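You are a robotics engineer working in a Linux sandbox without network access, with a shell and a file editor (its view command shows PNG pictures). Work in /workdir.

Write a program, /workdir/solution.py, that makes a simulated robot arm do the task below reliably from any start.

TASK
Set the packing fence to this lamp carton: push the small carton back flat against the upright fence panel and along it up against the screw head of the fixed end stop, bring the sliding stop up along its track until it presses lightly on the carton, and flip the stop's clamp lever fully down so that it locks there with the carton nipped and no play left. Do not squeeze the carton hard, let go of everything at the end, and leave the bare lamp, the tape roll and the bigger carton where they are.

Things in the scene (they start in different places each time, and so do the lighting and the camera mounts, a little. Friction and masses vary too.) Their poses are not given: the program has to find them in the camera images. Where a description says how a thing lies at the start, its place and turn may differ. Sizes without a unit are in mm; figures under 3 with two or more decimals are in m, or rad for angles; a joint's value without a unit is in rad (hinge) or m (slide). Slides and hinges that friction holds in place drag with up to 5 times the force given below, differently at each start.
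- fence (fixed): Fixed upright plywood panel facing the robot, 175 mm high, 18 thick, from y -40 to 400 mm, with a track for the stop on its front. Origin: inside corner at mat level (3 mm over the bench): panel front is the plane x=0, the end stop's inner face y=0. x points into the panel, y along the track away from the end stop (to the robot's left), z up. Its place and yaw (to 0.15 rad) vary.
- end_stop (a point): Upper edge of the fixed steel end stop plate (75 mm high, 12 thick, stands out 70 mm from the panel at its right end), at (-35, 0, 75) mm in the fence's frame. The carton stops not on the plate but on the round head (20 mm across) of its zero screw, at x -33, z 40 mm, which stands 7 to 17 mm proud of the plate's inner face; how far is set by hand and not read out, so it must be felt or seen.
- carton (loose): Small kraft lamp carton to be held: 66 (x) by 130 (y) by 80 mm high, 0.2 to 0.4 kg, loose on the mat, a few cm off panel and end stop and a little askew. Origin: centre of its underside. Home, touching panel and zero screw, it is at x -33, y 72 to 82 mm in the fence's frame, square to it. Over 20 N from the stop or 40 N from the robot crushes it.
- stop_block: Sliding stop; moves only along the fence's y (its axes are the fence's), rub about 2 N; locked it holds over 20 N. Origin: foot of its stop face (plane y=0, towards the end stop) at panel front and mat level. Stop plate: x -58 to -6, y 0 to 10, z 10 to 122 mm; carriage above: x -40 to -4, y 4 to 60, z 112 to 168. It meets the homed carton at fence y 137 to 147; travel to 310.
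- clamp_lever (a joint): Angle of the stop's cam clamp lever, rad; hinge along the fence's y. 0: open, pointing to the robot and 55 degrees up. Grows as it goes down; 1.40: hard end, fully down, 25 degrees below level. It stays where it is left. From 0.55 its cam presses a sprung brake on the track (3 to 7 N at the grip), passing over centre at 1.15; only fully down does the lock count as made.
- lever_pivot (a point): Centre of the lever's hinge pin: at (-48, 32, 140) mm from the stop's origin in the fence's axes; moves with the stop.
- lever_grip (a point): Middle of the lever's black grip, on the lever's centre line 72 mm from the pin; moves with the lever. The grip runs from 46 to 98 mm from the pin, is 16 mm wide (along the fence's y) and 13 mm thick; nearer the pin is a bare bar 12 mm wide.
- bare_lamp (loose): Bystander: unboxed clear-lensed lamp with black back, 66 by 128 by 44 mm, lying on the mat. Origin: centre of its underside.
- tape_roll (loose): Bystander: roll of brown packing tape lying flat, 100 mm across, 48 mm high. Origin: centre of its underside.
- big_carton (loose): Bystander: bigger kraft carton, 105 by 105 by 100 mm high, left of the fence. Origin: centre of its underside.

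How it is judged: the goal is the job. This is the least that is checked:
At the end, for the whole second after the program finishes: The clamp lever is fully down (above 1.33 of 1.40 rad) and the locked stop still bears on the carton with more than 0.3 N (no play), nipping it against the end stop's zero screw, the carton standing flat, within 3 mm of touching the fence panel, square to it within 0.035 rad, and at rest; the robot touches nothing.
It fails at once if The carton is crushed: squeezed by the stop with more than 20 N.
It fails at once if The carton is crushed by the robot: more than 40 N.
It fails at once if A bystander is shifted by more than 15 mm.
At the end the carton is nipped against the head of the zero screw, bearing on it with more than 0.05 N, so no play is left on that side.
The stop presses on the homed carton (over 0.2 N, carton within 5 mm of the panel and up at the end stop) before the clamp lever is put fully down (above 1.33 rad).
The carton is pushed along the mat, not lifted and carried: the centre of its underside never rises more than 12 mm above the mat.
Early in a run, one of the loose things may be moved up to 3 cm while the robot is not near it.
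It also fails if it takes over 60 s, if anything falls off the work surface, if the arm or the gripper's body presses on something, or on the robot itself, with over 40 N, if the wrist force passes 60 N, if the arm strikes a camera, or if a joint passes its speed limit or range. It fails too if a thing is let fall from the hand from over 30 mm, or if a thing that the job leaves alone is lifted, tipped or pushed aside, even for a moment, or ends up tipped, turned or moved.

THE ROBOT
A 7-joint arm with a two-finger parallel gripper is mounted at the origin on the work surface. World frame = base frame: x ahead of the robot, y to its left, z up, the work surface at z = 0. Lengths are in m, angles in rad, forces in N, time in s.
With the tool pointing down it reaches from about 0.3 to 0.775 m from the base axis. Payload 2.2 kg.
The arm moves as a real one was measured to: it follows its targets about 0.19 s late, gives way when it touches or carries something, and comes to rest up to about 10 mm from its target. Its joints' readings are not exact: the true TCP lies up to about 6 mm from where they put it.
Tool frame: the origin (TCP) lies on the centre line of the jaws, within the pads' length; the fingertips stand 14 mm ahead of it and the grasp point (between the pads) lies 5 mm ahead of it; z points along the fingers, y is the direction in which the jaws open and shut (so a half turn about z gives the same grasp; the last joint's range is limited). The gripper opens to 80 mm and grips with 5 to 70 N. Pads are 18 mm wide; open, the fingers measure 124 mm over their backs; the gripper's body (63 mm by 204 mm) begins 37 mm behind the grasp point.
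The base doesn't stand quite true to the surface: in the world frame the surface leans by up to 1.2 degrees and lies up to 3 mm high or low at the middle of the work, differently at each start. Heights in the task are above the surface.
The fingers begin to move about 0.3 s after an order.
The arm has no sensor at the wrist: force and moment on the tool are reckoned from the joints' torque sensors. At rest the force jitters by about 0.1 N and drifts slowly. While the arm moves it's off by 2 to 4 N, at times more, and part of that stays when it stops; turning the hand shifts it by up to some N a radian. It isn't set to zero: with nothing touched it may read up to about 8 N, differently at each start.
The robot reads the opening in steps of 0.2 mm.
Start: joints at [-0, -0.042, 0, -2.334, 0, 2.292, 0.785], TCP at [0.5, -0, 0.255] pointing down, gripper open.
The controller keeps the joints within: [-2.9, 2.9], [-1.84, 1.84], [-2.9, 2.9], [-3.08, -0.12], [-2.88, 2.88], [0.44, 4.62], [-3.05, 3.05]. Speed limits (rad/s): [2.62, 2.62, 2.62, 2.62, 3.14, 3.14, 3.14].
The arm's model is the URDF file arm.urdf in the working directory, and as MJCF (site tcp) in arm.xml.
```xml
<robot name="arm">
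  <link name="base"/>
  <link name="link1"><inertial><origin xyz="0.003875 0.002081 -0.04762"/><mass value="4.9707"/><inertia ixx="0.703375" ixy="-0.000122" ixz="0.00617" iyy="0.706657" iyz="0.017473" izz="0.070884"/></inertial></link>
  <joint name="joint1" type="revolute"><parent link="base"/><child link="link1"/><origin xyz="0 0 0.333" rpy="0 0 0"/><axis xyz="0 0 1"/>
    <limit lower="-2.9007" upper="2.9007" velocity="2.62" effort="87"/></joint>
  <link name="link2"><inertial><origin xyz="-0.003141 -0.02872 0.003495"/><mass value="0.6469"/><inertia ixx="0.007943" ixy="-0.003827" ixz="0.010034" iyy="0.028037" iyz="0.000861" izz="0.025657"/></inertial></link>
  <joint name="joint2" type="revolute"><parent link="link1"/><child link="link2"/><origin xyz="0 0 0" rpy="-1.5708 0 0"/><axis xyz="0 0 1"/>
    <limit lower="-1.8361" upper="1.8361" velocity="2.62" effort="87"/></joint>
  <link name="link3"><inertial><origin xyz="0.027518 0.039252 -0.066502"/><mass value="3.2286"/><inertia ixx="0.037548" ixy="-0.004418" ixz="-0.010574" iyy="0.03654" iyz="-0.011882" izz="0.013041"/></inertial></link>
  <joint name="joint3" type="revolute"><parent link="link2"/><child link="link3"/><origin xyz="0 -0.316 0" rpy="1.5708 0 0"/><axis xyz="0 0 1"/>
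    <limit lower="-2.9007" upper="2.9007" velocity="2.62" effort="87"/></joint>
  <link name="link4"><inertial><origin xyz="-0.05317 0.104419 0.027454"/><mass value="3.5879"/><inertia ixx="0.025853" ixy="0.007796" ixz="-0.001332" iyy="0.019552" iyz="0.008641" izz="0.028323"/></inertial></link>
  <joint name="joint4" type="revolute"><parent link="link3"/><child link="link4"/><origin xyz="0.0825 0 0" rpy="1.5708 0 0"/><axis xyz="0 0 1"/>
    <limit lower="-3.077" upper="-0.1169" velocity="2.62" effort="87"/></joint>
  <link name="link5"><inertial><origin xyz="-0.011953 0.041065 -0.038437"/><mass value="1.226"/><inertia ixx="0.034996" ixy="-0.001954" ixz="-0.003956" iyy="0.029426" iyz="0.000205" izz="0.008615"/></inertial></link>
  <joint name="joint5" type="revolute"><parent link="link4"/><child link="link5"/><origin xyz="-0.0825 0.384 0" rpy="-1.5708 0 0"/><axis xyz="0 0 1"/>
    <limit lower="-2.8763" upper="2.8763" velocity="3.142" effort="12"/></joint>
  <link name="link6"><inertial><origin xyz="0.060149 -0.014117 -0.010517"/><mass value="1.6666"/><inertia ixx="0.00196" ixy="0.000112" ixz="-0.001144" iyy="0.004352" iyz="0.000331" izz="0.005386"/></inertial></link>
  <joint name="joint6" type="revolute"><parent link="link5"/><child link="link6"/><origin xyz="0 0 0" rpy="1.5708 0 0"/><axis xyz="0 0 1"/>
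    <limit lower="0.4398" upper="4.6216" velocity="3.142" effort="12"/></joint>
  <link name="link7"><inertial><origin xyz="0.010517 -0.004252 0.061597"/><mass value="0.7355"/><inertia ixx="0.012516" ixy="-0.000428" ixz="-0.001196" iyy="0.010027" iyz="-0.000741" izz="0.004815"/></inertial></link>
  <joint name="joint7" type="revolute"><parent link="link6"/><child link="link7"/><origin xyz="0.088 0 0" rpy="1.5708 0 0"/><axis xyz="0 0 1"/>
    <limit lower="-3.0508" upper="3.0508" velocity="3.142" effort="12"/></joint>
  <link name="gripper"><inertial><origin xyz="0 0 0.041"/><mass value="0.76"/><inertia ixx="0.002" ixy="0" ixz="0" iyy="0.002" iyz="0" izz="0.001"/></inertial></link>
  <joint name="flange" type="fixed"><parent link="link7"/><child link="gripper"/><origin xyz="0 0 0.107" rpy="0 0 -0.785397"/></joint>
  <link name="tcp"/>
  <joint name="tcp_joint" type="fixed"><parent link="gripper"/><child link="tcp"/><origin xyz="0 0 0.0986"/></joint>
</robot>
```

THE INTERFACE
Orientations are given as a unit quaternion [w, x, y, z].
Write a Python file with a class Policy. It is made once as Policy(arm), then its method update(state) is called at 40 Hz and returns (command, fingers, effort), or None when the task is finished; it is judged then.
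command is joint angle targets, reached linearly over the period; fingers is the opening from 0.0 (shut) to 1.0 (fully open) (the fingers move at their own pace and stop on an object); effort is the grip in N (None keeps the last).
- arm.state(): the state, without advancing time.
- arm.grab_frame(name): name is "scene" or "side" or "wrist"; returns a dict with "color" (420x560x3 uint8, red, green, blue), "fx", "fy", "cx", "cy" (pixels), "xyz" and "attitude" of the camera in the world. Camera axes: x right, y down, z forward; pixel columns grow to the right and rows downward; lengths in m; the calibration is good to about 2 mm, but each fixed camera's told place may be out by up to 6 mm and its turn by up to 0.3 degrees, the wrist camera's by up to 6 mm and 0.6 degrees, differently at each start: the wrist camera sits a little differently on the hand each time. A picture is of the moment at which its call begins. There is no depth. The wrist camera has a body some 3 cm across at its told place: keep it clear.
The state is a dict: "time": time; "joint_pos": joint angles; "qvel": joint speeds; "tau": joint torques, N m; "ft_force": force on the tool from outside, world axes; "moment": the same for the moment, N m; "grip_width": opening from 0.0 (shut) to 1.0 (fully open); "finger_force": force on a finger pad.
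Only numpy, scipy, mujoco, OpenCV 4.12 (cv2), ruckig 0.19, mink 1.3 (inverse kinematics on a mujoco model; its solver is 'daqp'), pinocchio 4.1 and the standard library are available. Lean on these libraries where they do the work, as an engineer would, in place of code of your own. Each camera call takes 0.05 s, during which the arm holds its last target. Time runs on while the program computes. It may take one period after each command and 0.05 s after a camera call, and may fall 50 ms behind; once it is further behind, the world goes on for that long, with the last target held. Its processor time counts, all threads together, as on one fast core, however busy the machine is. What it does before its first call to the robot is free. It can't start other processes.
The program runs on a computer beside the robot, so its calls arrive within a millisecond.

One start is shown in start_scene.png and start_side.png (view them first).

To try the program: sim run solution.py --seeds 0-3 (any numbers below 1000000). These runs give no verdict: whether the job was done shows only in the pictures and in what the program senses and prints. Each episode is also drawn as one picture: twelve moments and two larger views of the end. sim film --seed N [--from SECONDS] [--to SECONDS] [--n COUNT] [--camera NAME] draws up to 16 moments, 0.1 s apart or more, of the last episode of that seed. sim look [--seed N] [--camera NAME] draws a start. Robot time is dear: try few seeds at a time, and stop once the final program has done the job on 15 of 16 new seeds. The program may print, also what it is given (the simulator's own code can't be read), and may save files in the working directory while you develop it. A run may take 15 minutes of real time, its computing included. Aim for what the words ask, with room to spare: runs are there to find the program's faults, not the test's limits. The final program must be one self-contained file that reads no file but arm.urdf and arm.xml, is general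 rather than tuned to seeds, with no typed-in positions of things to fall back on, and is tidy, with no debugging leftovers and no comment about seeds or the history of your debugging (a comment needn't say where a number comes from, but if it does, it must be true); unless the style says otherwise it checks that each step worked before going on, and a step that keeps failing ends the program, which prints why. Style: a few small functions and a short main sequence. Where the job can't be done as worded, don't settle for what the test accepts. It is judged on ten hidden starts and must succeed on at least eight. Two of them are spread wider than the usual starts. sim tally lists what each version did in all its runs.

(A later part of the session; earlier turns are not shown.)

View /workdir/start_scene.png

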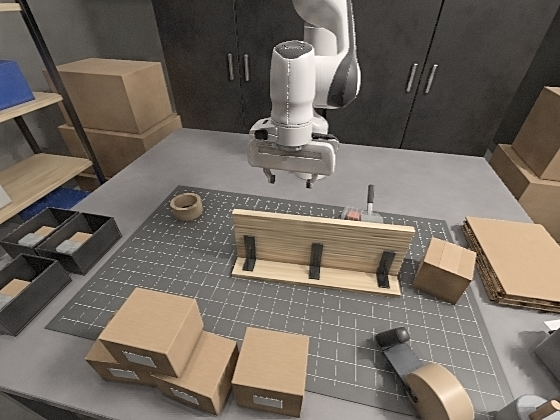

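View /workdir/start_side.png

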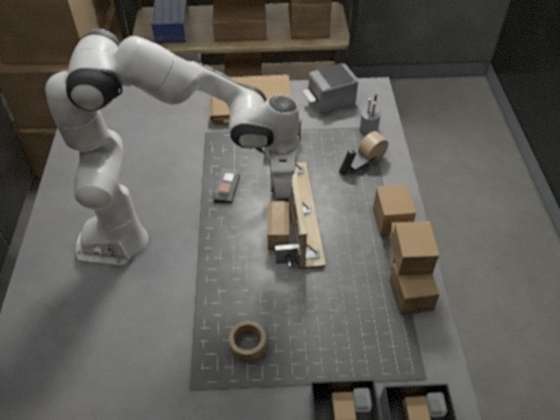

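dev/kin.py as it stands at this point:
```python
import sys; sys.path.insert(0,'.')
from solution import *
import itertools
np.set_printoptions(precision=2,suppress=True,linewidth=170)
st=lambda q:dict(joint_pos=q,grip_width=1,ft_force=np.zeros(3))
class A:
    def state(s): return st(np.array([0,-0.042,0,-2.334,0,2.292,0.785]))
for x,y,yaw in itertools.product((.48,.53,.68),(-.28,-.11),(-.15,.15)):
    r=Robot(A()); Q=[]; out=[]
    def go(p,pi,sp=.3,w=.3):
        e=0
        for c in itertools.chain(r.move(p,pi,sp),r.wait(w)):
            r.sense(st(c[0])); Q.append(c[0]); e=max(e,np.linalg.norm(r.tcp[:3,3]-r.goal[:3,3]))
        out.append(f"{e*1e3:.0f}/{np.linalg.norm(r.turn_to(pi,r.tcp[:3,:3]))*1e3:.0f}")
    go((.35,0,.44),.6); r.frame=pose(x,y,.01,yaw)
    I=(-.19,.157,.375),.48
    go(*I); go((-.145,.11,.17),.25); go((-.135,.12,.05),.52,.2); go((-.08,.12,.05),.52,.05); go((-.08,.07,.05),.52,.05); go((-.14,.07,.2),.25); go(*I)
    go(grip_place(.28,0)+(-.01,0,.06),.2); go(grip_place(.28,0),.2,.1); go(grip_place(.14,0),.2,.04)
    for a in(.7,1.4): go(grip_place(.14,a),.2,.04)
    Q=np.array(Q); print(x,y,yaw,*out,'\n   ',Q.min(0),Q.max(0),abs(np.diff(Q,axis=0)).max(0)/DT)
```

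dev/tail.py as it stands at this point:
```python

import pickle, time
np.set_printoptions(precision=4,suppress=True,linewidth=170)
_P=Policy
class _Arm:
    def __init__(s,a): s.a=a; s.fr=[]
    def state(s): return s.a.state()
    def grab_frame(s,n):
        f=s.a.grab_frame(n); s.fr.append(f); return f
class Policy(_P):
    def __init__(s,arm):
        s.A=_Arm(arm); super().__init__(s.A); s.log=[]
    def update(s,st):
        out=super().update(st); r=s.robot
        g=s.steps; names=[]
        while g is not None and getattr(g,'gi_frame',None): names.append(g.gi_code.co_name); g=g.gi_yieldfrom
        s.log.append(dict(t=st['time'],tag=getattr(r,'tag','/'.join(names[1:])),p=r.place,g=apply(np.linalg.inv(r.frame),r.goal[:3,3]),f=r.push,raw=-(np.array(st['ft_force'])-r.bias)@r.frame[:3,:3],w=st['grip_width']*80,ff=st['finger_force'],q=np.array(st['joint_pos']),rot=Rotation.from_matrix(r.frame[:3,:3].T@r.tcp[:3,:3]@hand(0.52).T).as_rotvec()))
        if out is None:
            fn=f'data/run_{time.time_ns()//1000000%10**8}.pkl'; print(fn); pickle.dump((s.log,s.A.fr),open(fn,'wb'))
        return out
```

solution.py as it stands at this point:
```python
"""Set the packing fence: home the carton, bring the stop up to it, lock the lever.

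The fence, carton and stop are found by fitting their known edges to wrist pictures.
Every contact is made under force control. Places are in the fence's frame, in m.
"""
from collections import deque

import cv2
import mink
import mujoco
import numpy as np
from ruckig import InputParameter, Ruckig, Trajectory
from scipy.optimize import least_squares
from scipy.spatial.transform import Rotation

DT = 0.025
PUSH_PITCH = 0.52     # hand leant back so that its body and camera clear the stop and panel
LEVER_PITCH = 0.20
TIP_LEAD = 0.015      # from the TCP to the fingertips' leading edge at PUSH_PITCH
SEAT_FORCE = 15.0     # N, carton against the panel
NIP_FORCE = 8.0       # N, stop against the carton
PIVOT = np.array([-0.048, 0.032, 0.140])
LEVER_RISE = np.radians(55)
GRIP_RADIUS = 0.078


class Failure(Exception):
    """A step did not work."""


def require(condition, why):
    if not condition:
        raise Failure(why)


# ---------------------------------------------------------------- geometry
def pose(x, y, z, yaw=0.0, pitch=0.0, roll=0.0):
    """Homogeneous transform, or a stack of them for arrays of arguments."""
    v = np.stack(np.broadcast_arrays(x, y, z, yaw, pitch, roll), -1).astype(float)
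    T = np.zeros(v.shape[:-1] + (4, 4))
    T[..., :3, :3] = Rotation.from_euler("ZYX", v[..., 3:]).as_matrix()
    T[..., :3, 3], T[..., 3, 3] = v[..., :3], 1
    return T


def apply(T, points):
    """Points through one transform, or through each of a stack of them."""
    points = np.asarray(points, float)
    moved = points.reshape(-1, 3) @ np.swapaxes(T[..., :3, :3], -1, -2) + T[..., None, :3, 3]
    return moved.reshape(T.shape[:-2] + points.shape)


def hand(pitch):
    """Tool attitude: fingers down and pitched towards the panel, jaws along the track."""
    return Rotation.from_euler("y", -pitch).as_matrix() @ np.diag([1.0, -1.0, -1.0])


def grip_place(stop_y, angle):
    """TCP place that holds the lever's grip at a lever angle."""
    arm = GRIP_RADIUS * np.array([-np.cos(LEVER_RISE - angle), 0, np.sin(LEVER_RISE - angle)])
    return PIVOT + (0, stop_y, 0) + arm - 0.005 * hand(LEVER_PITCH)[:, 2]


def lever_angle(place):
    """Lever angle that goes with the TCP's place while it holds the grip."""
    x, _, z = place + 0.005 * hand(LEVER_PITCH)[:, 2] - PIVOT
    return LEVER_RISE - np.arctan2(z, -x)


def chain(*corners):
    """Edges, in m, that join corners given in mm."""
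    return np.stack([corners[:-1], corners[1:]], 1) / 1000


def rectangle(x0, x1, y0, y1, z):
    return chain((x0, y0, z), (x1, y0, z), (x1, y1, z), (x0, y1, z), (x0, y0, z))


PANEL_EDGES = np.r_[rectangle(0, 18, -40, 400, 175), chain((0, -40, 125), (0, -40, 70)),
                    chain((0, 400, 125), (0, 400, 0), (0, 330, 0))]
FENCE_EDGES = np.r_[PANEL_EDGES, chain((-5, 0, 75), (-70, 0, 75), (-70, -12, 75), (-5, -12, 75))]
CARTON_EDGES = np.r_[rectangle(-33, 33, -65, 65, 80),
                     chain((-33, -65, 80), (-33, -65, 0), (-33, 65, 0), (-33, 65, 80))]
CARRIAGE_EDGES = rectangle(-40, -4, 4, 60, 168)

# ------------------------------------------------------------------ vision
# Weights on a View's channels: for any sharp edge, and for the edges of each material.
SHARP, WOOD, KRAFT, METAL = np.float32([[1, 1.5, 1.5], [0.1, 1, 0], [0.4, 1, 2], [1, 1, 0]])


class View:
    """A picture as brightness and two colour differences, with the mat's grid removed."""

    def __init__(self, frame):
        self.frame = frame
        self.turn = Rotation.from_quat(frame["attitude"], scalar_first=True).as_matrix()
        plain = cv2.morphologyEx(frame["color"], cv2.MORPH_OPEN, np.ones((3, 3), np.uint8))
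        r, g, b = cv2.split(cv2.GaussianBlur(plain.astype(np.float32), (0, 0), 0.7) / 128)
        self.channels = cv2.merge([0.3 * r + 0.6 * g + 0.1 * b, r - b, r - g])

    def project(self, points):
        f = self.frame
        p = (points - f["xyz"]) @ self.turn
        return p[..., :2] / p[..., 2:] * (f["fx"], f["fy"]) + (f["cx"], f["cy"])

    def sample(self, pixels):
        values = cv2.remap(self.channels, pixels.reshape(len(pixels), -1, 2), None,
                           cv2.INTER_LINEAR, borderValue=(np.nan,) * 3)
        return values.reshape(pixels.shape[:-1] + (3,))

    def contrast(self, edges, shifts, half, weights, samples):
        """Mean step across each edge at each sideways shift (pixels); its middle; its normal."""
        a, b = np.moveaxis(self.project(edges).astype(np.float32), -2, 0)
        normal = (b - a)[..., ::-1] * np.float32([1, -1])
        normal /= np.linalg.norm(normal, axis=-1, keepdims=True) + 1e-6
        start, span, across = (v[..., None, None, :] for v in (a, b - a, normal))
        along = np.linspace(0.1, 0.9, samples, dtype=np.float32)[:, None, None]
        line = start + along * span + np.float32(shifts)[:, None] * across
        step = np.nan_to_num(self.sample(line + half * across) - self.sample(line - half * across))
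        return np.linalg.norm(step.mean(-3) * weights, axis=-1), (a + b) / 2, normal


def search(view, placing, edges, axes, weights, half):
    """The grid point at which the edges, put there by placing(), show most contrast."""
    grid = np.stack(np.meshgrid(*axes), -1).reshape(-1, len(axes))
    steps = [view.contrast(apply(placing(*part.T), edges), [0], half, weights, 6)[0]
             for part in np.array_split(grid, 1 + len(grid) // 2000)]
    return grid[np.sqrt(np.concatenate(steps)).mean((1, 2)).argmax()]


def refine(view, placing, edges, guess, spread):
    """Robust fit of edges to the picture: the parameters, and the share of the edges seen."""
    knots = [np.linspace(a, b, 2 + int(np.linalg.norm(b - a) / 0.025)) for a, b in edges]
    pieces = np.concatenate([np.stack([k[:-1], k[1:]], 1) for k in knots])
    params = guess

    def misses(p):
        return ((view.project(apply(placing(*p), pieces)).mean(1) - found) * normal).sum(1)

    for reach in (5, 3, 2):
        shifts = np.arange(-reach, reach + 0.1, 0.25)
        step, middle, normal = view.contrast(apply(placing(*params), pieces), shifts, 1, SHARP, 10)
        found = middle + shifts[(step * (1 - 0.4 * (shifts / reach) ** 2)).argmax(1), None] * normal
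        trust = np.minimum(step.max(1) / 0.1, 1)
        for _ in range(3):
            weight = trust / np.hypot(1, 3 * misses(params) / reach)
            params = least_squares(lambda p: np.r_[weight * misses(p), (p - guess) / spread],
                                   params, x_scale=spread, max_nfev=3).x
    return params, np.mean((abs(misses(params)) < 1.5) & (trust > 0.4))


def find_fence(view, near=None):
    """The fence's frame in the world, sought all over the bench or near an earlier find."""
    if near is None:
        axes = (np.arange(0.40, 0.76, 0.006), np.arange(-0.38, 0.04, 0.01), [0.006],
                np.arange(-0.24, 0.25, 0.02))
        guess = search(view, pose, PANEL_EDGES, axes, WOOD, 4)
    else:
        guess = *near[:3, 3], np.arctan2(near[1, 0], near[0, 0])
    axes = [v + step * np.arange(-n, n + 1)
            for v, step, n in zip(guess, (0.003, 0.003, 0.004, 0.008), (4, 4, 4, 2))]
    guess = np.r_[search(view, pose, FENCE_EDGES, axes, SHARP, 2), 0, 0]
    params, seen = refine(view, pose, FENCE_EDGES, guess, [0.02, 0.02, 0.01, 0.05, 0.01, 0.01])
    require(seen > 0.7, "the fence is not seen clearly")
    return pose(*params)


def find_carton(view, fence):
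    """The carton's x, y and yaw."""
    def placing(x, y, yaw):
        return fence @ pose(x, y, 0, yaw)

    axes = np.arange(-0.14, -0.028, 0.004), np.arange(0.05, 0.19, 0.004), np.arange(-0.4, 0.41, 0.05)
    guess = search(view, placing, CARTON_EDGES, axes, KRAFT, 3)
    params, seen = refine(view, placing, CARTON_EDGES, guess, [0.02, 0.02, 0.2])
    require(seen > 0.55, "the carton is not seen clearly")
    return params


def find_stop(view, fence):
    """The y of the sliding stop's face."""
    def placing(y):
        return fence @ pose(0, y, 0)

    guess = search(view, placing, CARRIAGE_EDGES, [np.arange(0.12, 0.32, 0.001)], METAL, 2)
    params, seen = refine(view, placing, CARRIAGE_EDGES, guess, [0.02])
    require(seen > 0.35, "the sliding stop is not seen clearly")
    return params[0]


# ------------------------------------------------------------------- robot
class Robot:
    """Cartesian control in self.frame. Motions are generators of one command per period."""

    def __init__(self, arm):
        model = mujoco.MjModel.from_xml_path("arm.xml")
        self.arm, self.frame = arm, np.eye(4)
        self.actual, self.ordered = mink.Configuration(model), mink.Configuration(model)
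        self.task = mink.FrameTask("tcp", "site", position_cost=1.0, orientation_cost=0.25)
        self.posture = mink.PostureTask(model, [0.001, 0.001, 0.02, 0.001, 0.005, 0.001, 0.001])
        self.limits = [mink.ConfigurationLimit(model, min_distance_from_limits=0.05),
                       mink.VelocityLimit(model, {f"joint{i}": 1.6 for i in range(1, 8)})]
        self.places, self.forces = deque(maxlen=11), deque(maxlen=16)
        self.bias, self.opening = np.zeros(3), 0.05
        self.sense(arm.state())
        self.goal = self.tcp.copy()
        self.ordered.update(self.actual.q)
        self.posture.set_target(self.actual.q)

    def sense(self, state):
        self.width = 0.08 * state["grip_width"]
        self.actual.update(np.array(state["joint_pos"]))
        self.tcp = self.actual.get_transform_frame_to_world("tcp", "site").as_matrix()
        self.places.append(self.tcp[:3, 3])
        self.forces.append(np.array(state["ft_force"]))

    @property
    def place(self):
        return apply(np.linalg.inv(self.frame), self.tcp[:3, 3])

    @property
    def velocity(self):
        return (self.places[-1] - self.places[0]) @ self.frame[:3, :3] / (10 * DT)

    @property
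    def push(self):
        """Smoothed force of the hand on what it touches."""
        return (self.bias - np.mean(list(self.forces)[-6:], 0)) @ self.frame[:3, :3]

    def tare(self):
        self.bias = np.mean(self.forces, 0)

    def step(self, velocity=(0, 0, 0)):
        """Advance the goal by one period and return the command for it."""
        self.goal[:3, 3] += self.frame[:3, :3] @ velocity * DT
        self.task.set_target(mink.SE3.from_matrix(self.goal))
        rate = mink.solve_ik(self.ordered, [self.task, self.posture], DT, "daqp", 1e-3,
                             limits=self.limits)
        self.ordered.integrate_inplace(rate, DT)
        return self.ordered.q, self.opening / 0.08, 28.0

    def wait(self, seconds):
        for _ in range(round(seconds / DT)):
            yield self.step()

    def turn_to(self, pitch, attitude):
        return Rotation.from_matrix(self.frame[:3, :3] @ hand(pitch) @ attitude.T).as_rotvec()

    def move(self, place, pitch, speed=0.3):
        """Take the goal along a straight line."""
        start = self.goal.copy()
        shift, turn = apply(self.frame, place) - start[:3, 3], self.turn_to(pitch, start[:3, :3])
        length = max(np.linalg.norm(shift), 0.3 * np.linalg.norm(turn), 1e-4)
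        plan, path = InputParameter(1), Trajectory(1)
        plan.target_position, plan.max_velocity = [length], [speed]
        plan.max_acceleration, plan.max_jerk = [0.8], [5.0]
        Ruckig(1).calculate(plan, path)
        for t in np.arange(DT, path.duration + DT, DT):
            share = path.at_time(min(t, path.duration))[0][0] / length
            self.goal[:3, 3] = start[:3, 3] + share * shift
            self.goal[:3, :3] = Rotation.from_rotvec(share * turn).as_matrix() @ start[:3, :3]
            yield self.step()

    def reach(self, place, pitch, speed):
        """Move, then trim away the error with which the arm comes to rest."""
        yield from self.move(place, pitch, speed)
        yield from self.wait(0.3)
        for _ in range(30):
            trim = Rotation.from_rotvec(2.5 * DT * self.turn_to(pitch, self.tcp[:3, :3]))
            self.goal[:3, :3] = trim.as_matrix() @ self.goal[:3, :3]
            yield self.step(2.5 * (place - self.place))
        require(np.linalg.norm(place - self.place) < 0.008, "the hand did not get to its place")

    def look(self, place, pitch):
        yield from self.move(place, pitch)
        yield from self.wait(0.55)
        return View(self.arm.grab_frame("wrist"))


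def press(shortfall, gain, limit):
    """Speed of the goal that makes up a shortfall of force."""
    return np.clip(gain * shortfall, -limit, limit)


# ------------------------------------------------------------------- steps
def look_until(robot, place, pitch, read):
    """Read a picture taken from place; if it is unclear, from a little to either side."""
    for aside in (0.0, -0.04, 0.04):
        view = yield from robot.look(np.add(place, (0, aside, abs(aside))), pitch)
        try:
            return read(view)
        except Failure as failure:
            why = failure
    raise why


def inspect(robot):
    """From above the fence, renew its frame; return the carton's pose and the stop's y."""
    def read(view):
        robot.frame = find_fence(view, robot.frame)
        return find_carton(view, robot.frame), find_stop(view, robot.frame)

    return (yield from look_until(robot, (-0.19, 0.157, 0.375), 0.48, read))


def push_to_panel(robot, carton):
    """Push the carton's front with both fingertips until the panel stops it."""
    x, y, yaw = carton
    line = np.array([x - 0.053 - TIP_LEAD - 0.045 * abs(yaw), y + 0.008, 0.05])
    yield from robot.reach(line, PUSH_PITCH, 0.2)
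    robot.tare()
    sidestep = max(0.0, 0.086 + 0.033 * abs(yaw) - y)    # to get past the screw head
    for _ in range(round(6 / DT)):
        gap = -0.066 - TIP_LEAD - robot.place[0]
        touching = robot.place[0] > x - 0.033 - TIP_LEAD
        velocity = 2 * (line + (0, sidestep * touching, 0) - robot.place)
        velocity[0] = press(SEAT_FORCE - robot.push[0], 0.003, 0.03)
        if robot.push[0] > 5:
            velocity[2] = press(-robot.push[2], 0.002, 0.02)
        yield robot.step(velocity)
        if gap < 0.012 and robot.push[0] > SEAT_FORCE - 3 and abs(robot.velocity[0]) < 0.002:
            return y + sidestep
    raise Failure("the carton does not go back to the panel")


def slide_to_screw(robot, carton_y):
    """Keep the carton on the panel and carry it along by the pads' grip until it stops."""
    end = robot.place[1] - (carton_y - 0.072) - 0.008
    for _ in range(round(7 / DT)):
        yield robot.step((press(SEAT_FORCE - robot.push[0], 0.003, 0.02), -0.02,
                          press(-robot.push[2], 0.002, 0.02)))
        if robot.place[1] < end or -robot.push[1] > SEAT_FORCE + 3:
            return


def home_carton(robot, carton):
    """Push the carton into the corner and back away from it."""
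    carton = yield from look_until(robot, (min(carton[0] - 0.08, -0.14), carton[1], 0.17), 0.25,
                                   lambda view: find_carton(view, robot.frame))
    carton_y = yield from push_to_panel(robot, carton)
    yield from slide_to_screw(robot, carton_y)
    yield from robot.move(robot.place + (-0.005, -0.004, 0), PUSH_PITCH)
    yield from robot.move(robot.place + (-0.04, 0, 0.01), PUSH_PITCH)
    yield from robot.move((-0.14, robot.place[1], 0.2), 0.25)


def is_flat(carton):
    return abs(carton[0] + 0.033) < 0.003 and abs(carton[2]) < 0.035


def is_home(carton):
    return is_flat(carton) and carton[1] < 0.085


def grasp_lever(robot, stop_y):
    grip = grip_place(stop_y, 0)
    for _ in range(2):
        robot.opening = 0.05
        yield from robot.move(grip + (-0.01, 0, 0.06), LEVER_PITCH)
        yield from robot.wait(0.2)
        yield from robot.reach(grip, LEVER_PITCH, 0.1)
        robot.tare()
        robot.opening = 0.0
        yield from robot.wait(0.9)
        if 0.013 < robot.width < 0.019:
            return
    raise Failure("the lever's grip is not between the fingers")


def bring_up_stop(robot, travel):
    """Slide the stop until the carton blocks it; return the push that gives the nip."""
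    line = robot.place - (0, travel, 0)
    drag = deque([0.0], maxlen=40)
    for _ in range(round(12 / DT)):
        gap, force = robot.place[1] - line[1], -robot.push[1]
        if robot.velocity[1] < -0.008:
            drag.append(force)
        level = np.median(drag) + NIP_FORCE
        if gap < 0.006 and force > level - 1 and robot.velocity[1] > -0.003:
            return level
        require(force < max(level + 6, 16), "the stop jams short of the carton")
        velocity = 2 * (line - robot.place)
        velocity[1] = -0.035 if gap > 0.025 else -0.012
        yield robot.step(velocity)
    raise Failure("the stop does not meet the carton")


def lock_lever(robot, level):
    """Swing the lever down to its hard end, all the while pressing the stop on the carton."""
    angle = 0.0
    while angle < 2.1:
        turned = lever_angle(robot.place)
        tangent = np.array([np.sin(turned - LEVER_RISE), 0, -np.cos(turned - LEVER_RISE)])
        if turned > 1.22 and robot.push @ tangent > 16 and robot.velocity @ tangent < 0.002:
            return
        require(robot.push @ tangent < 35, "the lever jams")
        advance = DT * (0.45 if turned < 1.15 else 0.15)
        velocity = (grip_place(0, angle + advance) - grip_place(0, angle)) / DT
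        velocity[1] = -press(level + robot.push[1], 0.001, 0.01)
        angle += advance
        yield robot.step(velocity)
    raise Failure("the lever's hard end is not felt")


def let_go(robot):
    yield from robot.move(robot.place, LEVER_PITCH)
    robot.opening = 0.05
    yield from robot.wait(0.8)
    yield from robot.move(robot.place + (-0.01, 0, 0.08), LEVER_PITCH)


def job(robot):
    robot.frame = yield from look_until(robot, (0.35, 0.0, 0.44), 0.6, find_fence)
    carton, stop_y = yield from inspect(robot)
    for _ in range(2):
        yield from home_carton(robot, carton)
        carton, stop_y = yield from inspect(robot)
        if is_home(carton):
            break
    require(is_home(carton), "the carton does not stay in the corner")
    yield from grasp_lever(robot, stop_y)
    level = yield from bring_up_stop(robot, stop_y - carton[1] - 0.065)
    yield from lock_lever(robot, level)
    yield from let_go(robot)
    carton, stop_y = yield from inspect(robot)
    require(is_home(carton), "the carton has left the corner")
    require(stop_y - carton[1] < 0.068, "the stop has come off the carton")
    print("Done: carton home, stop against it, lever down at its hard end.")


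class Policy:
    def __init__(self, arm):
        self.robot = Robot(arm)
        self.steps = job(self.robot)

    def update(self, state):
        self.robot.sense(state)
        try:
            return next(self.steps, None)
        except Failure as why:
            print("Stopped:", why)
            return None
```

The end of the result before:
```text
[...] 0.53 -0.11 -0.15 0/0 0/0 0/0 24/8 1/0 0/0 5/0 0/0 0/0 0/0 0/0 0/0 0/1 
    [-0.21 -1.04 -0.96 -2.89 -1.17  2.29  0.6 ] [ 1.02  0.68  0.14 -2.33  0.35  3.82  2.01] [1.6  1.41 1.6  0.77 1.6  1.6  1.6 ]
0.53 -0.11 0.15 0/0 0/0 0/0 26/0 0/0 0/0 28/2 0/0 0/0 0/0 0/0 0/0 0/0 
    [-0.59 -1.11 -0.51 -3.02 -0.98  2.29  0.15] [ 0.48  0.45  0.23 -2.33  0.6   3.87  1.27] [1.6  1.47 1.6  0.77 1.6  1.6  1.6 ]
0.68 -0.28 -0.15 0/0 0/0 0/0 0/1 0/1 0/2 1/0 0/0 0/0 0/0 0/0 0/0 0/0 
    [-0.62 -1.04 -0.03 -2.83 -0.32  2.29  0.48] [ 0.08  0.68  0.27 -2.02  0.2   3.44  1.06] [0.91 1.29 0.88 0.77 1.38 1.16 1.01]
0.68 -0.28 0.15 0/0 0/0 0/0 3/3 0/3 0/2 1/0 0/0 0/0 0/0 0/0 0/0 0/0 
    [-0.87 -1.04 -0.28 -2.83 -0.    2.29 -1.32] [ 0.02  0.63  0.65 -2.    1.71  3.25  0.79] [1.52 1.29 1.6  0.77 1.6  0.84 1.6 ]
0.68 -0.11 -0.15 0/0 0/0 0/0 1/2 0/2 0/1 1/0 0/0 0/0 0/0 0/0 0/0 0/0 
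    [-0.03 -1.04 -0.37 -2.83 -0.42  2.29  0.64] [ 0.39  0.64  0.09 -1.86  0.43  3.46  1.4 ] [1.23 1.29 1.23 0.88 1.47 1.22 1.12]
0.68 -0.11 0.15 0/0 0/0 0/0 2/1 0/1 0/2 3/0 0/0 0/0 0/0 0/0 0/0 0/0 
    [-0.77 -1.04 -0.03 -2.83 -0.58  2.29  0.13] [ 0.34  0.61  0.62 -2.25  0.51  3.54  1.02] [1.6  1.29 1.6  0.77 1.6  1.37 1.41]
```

```bash
cd /workdir; python3 - <<'EOF'
s=open('solution.py').read()
a=s.index("    def step(self, velocity"); b=s.index("def press(")
s=s[:a]+'''    def solve(self, configuration, posture, period):
        """One step of inverse kinematics towards the goal."""
        self.task.set_target(mink.SE3.from_matrix(self.goal))
        rate = mink.solve_ik(configuration, [self.task, posture], period, "daqp", 1e-3,
                             limits=self.limits)
        configuration.integrate_inplace(rate, period)

    def command(self):
        return self.ordered.q, self.opening / 0.08, GRIP_FORCE

    def step(self, velocity=(0, 0, 0)):
        """Advance the goal by one period and return the command for it."""
        self.goal[:3, 3] += self.frame[:3, :3] @ velocity * DT
        self.solve(self.ordered, self.posture, DT)
        return self.command()

    def wait(self, seconds):
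        for _ in range(round(seconds / DT)):
            yield self.command()

    def travel(self, place, pitch, speed=1.2):
        """Go in joint space, to the posture that has the elbow and wrist least twisted."""
        self.goal[:3, :3], self.goal[:3, 3] = self.frame[:3, :3] @ hand(pitch), apply(self.frame, place)
        end = mink.Configuration(self.model, self.rest)
        for cost in (0.5, 0.05, 0.01):
            untwist = mink.PostureTask(self.model, [0, 0, cost, 0, cost, 0, 0])
            untwist.set_target(self.rest)
            for _ in range(12):
                self.solve(end, untwist, 0.2)
        self.posture.set_target(end.q)
        start, change = self.ordered.q, end.q - self.ordered.q
        for share in profile(abs(change).max(), speed, 3.0):
            self.ordered.update(start + share * change)
            yield self.command()

    def move(self, place, speed=0.2):
        """Go along a straight line, keeping the hand's attitude."""
        start = self.goal[:3, 3].copy()
        shift = apply(self.frame, place) - start
        for share in profile(np.linalg.norm(shift), speed, 0.8):
            self.goal[:3, 3] = start + share * shift
            yield self.step()

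    def settle(self, place, pitch):
        """Trim away the error with which the arm comes to rest."""
        yield from self.wait(0.3)
        for _ in range(30):
            error = Rotation.from_matrix(self.frame[:3, :3] @ hand(pitch) @ self.tcp[:3, :3].T)
            self.goal[:3, :3] = (error ** (2.5 * DT)).as_matrix() @ self.goal[:3, :3]
            yield self.step(2.5 * (place - self.place))
        require(np.linalg.norm(place - self.place) < 0.008, "the hand did not get to its place")

    def look(self, place, pitch):
        yield from self.travel(place, pitch)
        yield from self.wait(0.55)
        return View(self.arm.grab_frame("wrist"))


def profile(length, speed, acceleration):
    """The share of a rest-to-rest move that is done at each period."""
    length = max(length, 1e-4)
    plan, path = InputParameter(1), Trajectory(1)
    plan.target_position, plan.max_velocity = [length], [speed]
    plan.max_acceleration, plan.max_jerk = [acceleration], [6 * acceleration]
    Ruckig(1).calculate(plan, path)
    times = np.minimum(np.arange(DT, path.duration + DT, DT), path.duration)
    return [path.at_time(t)[0][0] / length for t in times]


'''+s[b:]
s=s.replace("        model = mujoco.Mj","        self.model = model = mujoco.Mj")
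s=s.replace("mink.PostureTask(model, [0.001, 0.001, 0.02, 0.001, 0.005, 0.001, 0.001])","mink.PostureTask(model, [0, 0, 0.01, 0, 0.01, 0, 0])")
s=s.replace("""        self.goal = self.tcp.copy()
        self.ordered.update(self.actual.q)
        self.posture.set_target(self.actual.q)
""","""        self.goal, self.rest = self.tcp.copy(), self.actual.q
        self.ordered.update(self.rest)
""")
s=s.replace("PIVOT = ","GRIP_FORCE = 28.0     # N, lets the lever turn between the pads\nPIVOT = ",1)
s=s.replace("    yield from robot.reach(line, PUSH_PITCH, 0.2)\n","    yield from robot.travel(line, PUSH_PITCH, 0.9)\n    yield from robot.settle(line, PUSH_PITCH)\n")
s=s.replace("(-0.005, -0.004, 0), PUSH_PITCH)","(-0.005, -0.004, 0))").replace("(-0.04, 0, 0.01), PUSH_PITCH)","(-0.04, 0, 0.01))")
s=s.replace("    yield from robot.move((-0.14, robot.place[1], 0.2), 0.25)\n","")
s=s.replace("robot.move(grip + (-0.01","robot.travel(grip + (-0.01").replace("        yield from robot.reach(grip, LEVER_PITCH, 0.1)\n","        yield from robot.move(grip, 0.1)\n        yield from robot.settle(grip, LEVER_PITCH)\n")
s=s.replace("robot.move(robot.place, LEVER_PITCH)","robot.move(robot.place)").replace("(-0.01, 0, 0.08), LEVER_PITCH)","(-0.01, 0, 0.08))")
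open('solution.py','w').write(s)
EOF
cat > dev/kin.py <<'EOF'
import sys,time; sys.path.insert(0,'.')
from solution import *
import itertools
np.set_printoptions(precision=2,suppress=True,linewidth=170)
st=lambda q:dict(joint_pos=q,grip_width=1,ft_force=np.zeros(3))
class A:
    def state(s): return st(np.array([0,-0.042,0,-2.334,0,2.292,0.785]))
g=np.stack(np.meshgrid([-.0315,.0315],np.linspace(-.102,.102,21),[-.032,-.06,-.1]),-1).reshape(-1,3)
g=np.r_[g,np.stack(np.meshgrid([-.009,.009],[-.04,-.025,.025,.04],[.014,-.01]),-1).reshape(-1,3)]
def box(P,lo,hi): return np.linalg.norm(np.maximum(0,np.maximum(np.array(lo)/1e3-P,P-np.array(hi)/1e3)),axis=1).min()
def clear(r,sy,ang,lever=True):
    T=np.linalg.inv(r.frame)@r.tcp; P=apply(T,g); c=apply(T,[[.076,-.023,-.079]])
    B=[((0,-40,0),(18,400,175)),((-70,-12,0),(0,0,75)),((-58,sy,0),(-4,sy+60,168))]
    d=min(min(box(P,*b),box(c,*b)-.015) for b in B)
    if lever:
        L=PIVOT+(0,sy/1e3,0)+np.linspace(0,.098,10)[:,None]*[-np.cos(.96-ang),0,np.sin(.96-ang)]
        d=min(d,np.linalg.norm(P[:,None]-L,axis=2).min()-.008,np.linalg.norm(c-L,axis=1).min()-.023)
    return d
for x,y,yaw in itertools.product((.48,.53,.68),(-.28,-.11),(-.15,.15)):
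    r=Robot(A()); Q=[]; out=[]; F=pose(x,y,.01,yaw)
    def go(p,pi=None,sp=.2,sy=205,ang=0,lever=True):
        d=1
        for c in (r.travel(p,pi) if pi else r.move(p,sp)):
            r.sense(st(c[0])); Q.append(c[0]); d=min(d,clear(r,sy,ang,lever))
        out.append(f"{np.linalg.norm(r.tcp[:3,3]-r.goal[:3,3])*1e3:.0f}/{Rotation.from_matrix(r.tcp[:3,:3]@r.goal[:3,:3].T).magnitude()*1e3:.0f}/c{d*1e3:.0f}")
    go((.35,0,.44),.6); r.frame=F; out=[]
    I=(-.19,.157,.375),.48
    go(*I); go((-.14,.12,.17),.25); go((-.125,.128,.05),.52); go((-.081,.128,.05),sp=.05); go((-.081,.06,.05),sp=.05); go((-.125,.06,.06)); go(*I)
    go(grip_place(.28,0)+(-.01,0,.06),.2,sy=280); out.append('|'); go(grip_place(.28,0),sy=280,lever=0); go(grip_place(.14,0),sp=.04,sy=140,lever=0)
    for a in(.7,1.4): go(grip_place(.14,a),sp=.04,sy=140,lever=0)
    go(r.place+(-.01,0,.08),sy=140,lever=0); go(*I,sy=140,ang=1.4)
    Q=np.array(Q); print(x,y,yaw,*out,'\n   ',Q.min(0),Q.max(0),abs(np.diff(Q,axis=0)).max(0)/DT)
t=time.process_time(); next(r.travel(*I)); print(time.process_time()-t)
EOF
python3 dev/kin.py
```

```text
0.48 -0.28 -0.15 0/0/c160 0/1/c10 0/1/c15 0/0/c12 0/1/c12 0/1/c18 0/0/c35 0/0/c34 | 0/0/c38 0/0/c38 0/1/c36 0/2/c21 0/0/c21 0/0/c61 
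    [-0.91 -1.05 -0.1  -2.92 -0.39  2.29  0.45] [ 0.08  0.46  0.21 -2.33  0.12  3.81  1.12] [0.69 1.2  0.26 0.6  0.41 1.2  0.87]
0.48 -0.28 0.15 0/0/c152 0/1/c11 0/3/c15 0/0/c12 0/1/c12 0/2/c18 0/0/c45 0/0/c34 | 0/0/c38 0/0/c38 0/1/c36 1/5/c22 0/0/c22 0/0/c61 
    [-1.64 -1.08 -0.26 -3.   -0.78  2.18 -0.15] [ 0.06  0.55  0.65 -2.33  0.45  3.65  0.79] [1.2  1.2  0.81 0.6  1.14 1.11 1.2 ]
0.48 -0.11 -0.15 0/0/c160 0/1/c9 0/1/c6 0/0/c12 0/1/c12 0/1/c18 0/0/c11 0/0/c34 | 0/0/c38 0/0/c38 0/0/c36 0/3/c21 0/0/c21 0/0/c61 
    [-0.02 -1.06 -0.12 -2.99 -0.41  2.29  0.79] [ 0.44  0.43  0.13 -2.33  0.24  3.88  1.59] [0.46 1.2  0.27 0.6  0.86 1.2  0.95]
0.48 -0.11 0.15 0/0/c160 9/26/c7 3/2/c12 0/0/c12 0/1/c12 0/1/c18 0/0/c28 0/0/c34 | 0/0/c38 0/0/c38 4/14/c36 2/5/c21 3/12/c21 0/0/c57 
    [-0.44 -1.37 -0.1  -3.03 -0.43  2.13  0.13] [ 0.47  0.45  0.47 -2.33  0.66  3.99  1.23] [0.6  1.2  0.67 0.6  0.85 1.2  0.77]
0.53 -0.28 -0.15 0/0/c160 0/1/c10 0/1/c15 0/0/c12 0/1/c12 0/1/c18 0/0/c38 0/0/c34 | 0/0/c38 0/0/c38 0/1/c36 0/1/c21 0/0/c21 0/0/c61 
    [-0.83 -1.04 -0.06 -2.83 -0.32  2.29  0.48] [ 0.08  0.5   0.23 -2.33  0.14  3.71  1.11] [0.62 1.2  0.26 0.6  0.43 1.2  0.82]
0.53 -0.28 0.15 0/0/c157 0/2/c11 0/3/c15 0/0/c12 0/1/c12 0/1/c18 0/0/c45 0/0/c34 | 0/0/c38 0/0/c38 0/1/c36 0/4/c21 0/1/c21 0/0/c61 
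    [-1.5  -1.04 -0.2  -2.85 -0.63  2.29 -0.14] [ 0.06  0.59  0.66 -2.33  0.47  3.58  0.79] [1.19 1.2  0.84 0.6  1.2  1.08 1.2 ]
0.53 -0.11 -0.15 0/0/c160 0/1/c10 0/1/c7 0/0/c12 0/1/c12 0/1/c18 0/0/c12 0/0/c34 | 0/0/c38 0/0/c38 0/0/c36 0/1/c21 0/0/c21 0/0/c61 
    [-0.02 -1.04 -0.15 -2.86 -0.32  2.29  0.79] [ 0.42  0.47  0.13 -2.33  0.23  3.76  1.53] [0.53 1.2  0.33 0.7  0.54 1.2  0.93]
0.53 -0.11 0.15 0/0/c160 0/1/c10 0/1/c15 0/0/c12 0/1/c12 0/1/c18 0/0/c33 0/0/c34 | 0/0/c38 0/0/c38 0/0/c36 0/2/c21 0/0/c21 0/0/c61 
    [-0.53 -1.11 -0.09 -2.95 -0.36  2.29  0.52] [ 0.42  0.45  0.17 -2.33  0.09  3.85  1.17] [0.59 1.2  0.2  0.6  0.3  1.2  0.81]
0.68 -0.28 -0.15 0/0/c160 0/0/c11 0/0/c15 0/0/c12 0/0/c12 0/1/c18 0/0/c36 0/0/c34 | 0/0/c38 0/0/c38 0/0/c36 0/0/c21 0/0/c21 0/0/c61 
    [-0.61 -1.04 -0.02 -2.83 -0.09  2.29  0.58] [ 0.1   0.68  0.23 -2.02  0.05  3.43  1.06] [0.59 1.2  0.33 0.84 0.17 1.17 0.64]
0.68 -0.28 0.15 0/1/c160 0/1/c12 0/2/c15 0/0/c12 0/0/c12 0/0/c18 0/1/c45 0/0/c34 | 0/0/c38 0/0/c38 0/0/c36 0/1/c21 0/0/c21 0/1/c61 
    [-1.1  -1.04 -0.18 -2.83 -0.2   2.29  0.07] [ 0.03  0.75  0.6  -2.13  0.26  3.36  0.79] [1.04 1.2  0.86 0.62 0.79 1.14 1.2 ]
0.68 -0.11 -0.15 0/1/c160 0/1/c11 0/1/c11 0/0/c12 0/1/c12 0/1/c18 0/1/c14 0/0/c34 | 0/0/c38 0/0/c38 0/0/c36 0/0/c21 0/0/c21 0/1/c61 
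    [-0.   -1.04 -0.24 -2.83 -0.2   2.29  0.79] [ 0.39  0.65  0.11 -1.86  0.12  3.46  1.36] [0.63 1.2  0.33 1.05 0.42 1.2  0.75]
0.68 -0.11 0.15 0/0/c160 0/1/c11 0/1/c15 0/0/c12 0/1/c12 0/1/c18 0/0/c42 0/0/c34 | 0/0/c38 0/0/c38 0/0/c36 0/0/c21 0/0/c21 0/0/c61 
    [-0.52 -1.04 -0.05 -2.83 -0.2   2.29  0.5 ] [ 0.34  0.62  0.3  -2.25  0.12  3.52  1.02] [0.7  1.2  0.42 0.67 0.41 1.2  0.78]
0.004935292999999952
```

```bash
cd /workdir; sed -i 's/go((-.14,.12,.17),.25); go((-.125,.128,.05),.52)/go((-.16,.09,.14),.3); CART=1; go((-.125,.128,.05),.52); CART=0/; s/go((-.125,.06,.06)); go(\*I)/go((-.15,.06,.08)); go(*I)/; s/^def clear/CART=0\ndef clear/; s/^    d=min(min(box/    if CART: B.append(((-90,50,0),(-24,185,80)))\n    d=min(min(box/; s/I=(-.19,.157,.375),.48/I=(-.20,.14,.38),.48/' dev/kin.py; python3 dev/kin.py | grep /c
```

```text
0.48 -0.28 -0.15 0/0/c172 1/4/c33 0/1/c20 0/0/c12 0/1/c12 0/2/c18 0/0/c64 0/0/c34 | 0/0/c38 0/0/c38 0/1/c36 0/2/c21 0/0/c21 0/0/c61 
0.48 -0.28 0.15 0/0/c158 1/4/c40 0/3/c20 0/0/c12 0/1/c12 1/2/c18 0/0/c68 0/0/c33 | 0/0/c38 0/0/c38 0/1/c36 1/5/c22 0/0/c22 0/0/c61 
0.48 -0.11 -0.15 0/0/c173 4/6/c34 0/1/c19 0/0/c12 0/1/c12 16/16/c18 0/0/c17 0/0/c34 | 0/0/c38 0/0/c38 0/0/c36 0/3/c21 0/0/c21 0/0/c61 
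0.48 -0.11 0.15 0/0/c173 7/6/c32 3/2/c11 0/0/c12 0/1/c12 6/14/c18 0/0/c47 0/0/c34 | 0/0/c38 0/0/c38 4/14/c36 2/5/c21 3/12/c21 0/0/c57 
0.53 -0.28 -0.15 0/0/c173 1/5/c35 0/1/c20 0/0/c12 0/1/c12 0/1/c18 0/0/c65 0/0/c34 | 0/0/c38 0/0/c38 0/1/c36 0/1/c21 0/0/c21 0/0/c61 
0.53 -0.28 0.15 0/0/c164 1/4/c42 0/3/c20 0/0/c12 0/1/c12 0/2/c18 0/0/c68 0/0/c33 | 0/0/c38 0/0/c38 0/1/c36 0/4/c21 0/1/c21 0/0/c61 
0.53 -0.11 -0.15 0/0/c173 0/3/c37 0/1/c20 0/0/c12 0/1/c12 0/1/c18 0/0/c19 0/0/c34 | 0/0/c38 0/0/c38 0/0/c36 0/1/c21 0/0/c21 0/0/c61 
0.53 -0.11 0.15 0/0/c173 0/3/c33 0/1/c20 0/0/c12 0/1/c12 0/1/c18 0/0/c62 0/0/c34 | 0/0/c38 0/0/c38 0/0/c36 0/2/c21 0/0/c21 0/0/c61 
0.68 -0.28 -0.15 0/0/c173 0/1/c43 0/0/c20 0/0/c12 0/0/c12 0/1/c18 0/0/c54 0/0/c34 | 0/0/c38 0/0/c38 0/0/c36 0/0/c21 0/0/c21 0/0/c61 
0.68 -0.28 0.15 0/1/c173 0/2/c48 0/2/c20 0/0/c12 0/0/c12 0/0/c18 0/1/c68 0/0/c34 | 0/0/c38 0/0/c38 0/0/c36 0/1/c21 0/0/c21 0/1/c61 
0.68 -0.11 -0.15 0/1/c173 0/1/c40 0/1/c20 0/0/c12 0/1/c12 0/1/c18 0/1/c33 0/0/c34 | 0/0/c38 0/0/c38 0/0/c36 0/0/c21 0/0/c21 0/1/c61 
0.68 -0.11 0.15 0/0/c173 0/2/c43 0/1/c20 0/0/c12 0/1/c12 0/1/c18 0/0/c64 0/0/c34 | 0/0/c38 0/0/c38 0/0/c36 0/0/c21 0/0/c21 0/0/c61
```

```bash
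cd /workdir; sed -i 's/(min(carton\[0\] - 0.08, -0.14), carton\[1\], 0.17), 0.25,/(-0.16, carton[1] - 0.03, 0.14), 0.3,/; s/(-0.04, 0, 0.01))/(-0.055, 0, 0.03))/; s/(-0.19, 0.157, 0.375)/(-0.20, 0.14, 0.38)/' solution.py
cat >> dev/tail.py <<'EOF'
_refine=refine
def refine(*a):
    p,q=_refine(*a); print('  fit',p,round(q,2)); return p,q
def _wrap(name):
    f=globals()[name]
    def g(robot,*a):
        out=yield from f(robot,*a)
        print(name,out,'place',robot.place,'push',robot.push.round(1),'w',round(robot.width,4),'ang',round(lever_angle(robot.place),3)); return out
    g.__code__=g.__code__.replace(co_name='_'); globals()[name]=g
for n in('push_to_panel','slide_to_screw','grasp_lever','bring_up_stop','lock_lever'): _wrap(n)
EOF
sed -i "s#'/'.join(names\[1:\])#'/'.join(n for n in names[1:] if n not in('_','home_carton'))#" dev/tail.py
cat solution.py dev/tail.py > dev/try.py; sim run dev/try.py --seeds 1-4
```

```text
seed 1: ran (38.72 s, 0.87 s of it while the program computed)
  peaks (forces smoothed over 0.04 s; joint_speed as a share of its limit): {'wrist_N': 29.21, 'joint_speed': 0.47}
  printed:
      fit [ 0.639  -0.0846  0.0068  0.1637 -0.004  -0.0039] 1.0
      fit [ 0.6391 -0.0845  0.0063  0.1637  0.0006 -0.0012] 0.96
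      fit [-0.0585  0.1095  0.068 ] 1.0
      fit [0.2539] 1.0
      fit [-0.0605  0.1107  0.0713] 0.84
    push_to_panel 0.11070450263903263 place [-0.08    0.119   0.0498] push [12.1 -0.9 -8.8] w 0.05 ang 2.215
    slide_to_screw None place [-0.0809  0.0719  0.0516] push [ 15.8 -16.2  -0. ] w 0.0498 ang 2.201
      fit [ 0.6388 -0.0852  0.0065  0.163   0.0002 -0.0031] 1.0
      fit [-0.0336  0.0774 -0.0073] 1.0
      fit [0.2538] 0.9
    grasp_lever None place [-0.0927  0.2857  0.2092] push [ 2.4 -0.6 -1.4] w 0.0157 ang -0.014
    bring_up_stop 9.894946101460791 place [-0.0947  0.1715  0.2095] push [11.7 -9.  -6.6] w 0.0157 ang 0.005
    lock_lever None place [-0.1153  0.1726  0.1091] push [ 14.5 -10.  -10.4] w 0.0157 ang 1.456
      fit [ 0.6393 -0.085   0.0066  0.1641 -0.0003 -0.0033] 1.0
      fit [-0.0341  0.0769 -0.0086] 1.0
      fit [0.1428] 0.9
    Done: carton home, stop against it, lever down at its hard end.
    data/run_14886624.pkl
seed 2: ran (38.03 s, 0.82 s of it while the program computed)
  peaks (forces smoothed over 0.04 s; joint_speed as a share of its limit): {'wrist_N': 23.88, 'joint_speed': 0.47}
  printed:
      fit [ 0.5212 -0.1346  0.0064 -0.1102 -0.0135 -0.0024] 0.98
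      fit [ 0.5216 -0.1308  0.0071 -0.1079 -0.0166 -0.0009] 1.0
      fit [-0.0634  0.0998  0.0217] 0.91
      fit [0.2211] 0.6
      fit [-0.0662  0.1026  0.0215] 0.81
    push_to_panel 0.10256081140686041 place [-0.0782  0.1103  0.0504] push [12.   1.6 -6.5] w 0.05 ang 2.231
    slide_to_screw None place [-0.0775  0.0852  0.0515] push [ 15.4 -18.   -1.3] w 0.0498 ang 2.234
      fit [ 0.5216 -0.1309  0.0072 -0.1084 -0.0175 -0.0013] 1.0
      fit [-0.0328  0.0805 -0.0085] 1.0
      fit [0.2212] 0.9
    grasp_lever None place [-0.0927  0.2536  0.2088] push [ 1.5 -0.4 -2.9] w 0.0157 ang -0.012
    bring_up_stop 10.86537375188383 place [-0.0926  0.1768  0.2084] push [  5.2 -10.   -0.8] w 0.0157 ang -0.009
    lock_lever None place [-0.1163  0.179   0.1115] push [ 13.   -9.5 -11.7] w 0.0157 ang 1.42
      fit [ 0.5214 -0.1305  0.0069 -0.1082 -0.0155 -0.0009] 0.98
      fit [-0.0322  0.0794 -0.0135] 0.94
      fit [0.1441] 0.8
    Done: carton home, stop against it, lever down at its hard end.
    data/run_14884569.pkl
seed 3: ran (38.53 s, 0.81 s of it while the program computed)
  peaks (forces smoothed over 0.04 s; joint_speed as a share of its limit): {'wrist_N': 26.9, 'joint_speed': 0.49}
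  printed:
      fit [ 0.6396 -0.2569  0.012   0.0472 -0.0211 -0.004 ] 1.0
      fit [ 0.6369 -0.26    0.0095  0.0467 -0.0218 -0.0027] 1.0
      fit [-0.0618  0.1147 -0.0262] 0.91
      fit [0.2517] 0.7
      fit [-0.0635  0.1168 -0.0295] 0.78
    push_to_panel 0.11677184197602512 place [-0.0806  0.1258  0.0506] push [12.4 -1.3 -8.4] w 0.05 ang 2.207
    slide_to_screw None place [-0.0813  0.0725  0.0535] push [ 13.9 -14.5  -0.6] w 0.0498 ang 2.191
      fit [ 0.6369 -0.2604  0.0094  0.0478 -0.022  -0.0052] 0.98
      fit [-0.0323  0.077  -0.0161] 1.0
      fit [0.2521] 0.8
    grasp_lever None place [-0.0925  0.2844  0.2093] push [-0.3 -1.9 -0.1] w 0.0157 ang -0.017
    bring_up_stop 10.755432812826363 place [-0.0932  0.1751  0.2097] push [ 9.9 -9.9 -1.9] w 0.0157 ang -0.012
    lock_lever None place [-0.1146  0.1765  0.1148] push [ 14.1 -10.9 -11.2] w 0.0157 ang 1.39
      fit [ 0.6372 -0.2605  0.0087  0.0492 -0.0215 -0.0042] 0.98
      fit [-0.0326  0.0764 -0.0068] 1.0
      fit [0.1433] 1.0
    Done: carton home, stop against it, lever down at its hard end.
    data/run_14886960.pkl
seed 4: ran (38.42 s, 0.84 s of it while the program computed)
  peaks (forces smoothed over 0.04 s; joint_speed as a share of its limit): {'wrist_N': 31.79, 'joint_speed': 0.47}
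  printed:
      fit [ 0.5727 -0.1964  0.0091 -0.0935 -0.0056 -0.0069] 1.0
      fit [ 0.5708 -0.1956  0.0079 -0.094  -0.0032 -0.0069] 0.98
      fit [-0.0627  0.119   0.1079] 0.91
      fit [0.249] 0.9
      fit [-0.065   0.1212  0.1078] 0.88
    push_to_panel 0.12116892260443878 place [-0.0854  0.1292  0.05  ] push [12.3  0.4 -9.5] w 0.05 ang 2.164
    slide_to_screw None place [-0.0866  0.0719  0.055 ] push [ 15.4 -15.3  -0.1] w 0.0498 ang 2.134
      fit [ 0.5706 -0.196   0.0073 -0.0931 -0.0027 -0.0058] 0.98
      fit [-0.0339  0.0762 -0.0043] 1.0
      fit [0.2491] 0.7
    grasp_lever None place [-0.0932  0.2813  0.209 ] push [ 2.4  0.8 -1.9] w 0.0157 ang -0.007
    bring_up_stop 10.565924165436059 place [-0.0951  0.1754  0.2097] push [ 15.1  -9.6 -11.5] w 0.0157 ang 0.008
    lock_lever None place [-0.1149  0.1763  0.1206] push [ 14.6 -10.9 -11.9] w 0.0157 ang 1.313
      fit [ 0.5703 -0.1957  0.0068 -0.0946 -0.0012 -0.0028] 1.0
      fit [-0.0336  0.0757 -0.0008] 1.0
      fit [0.142] 0.6
    Done: carton home, stop against it, lever down at its hard end.
    data/run_14885923.pkl
seed 1 drawn, picture: /workdir/pics/film_15_1.png
seed 2 drawn, picture: /workdir/pics/film_15_2.png
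seed 3 drawn, picture: /workdir/pics/film_15_3.png
seed 4 drawn, picture: /workdir/pics/film_15_4.png
4 run
```

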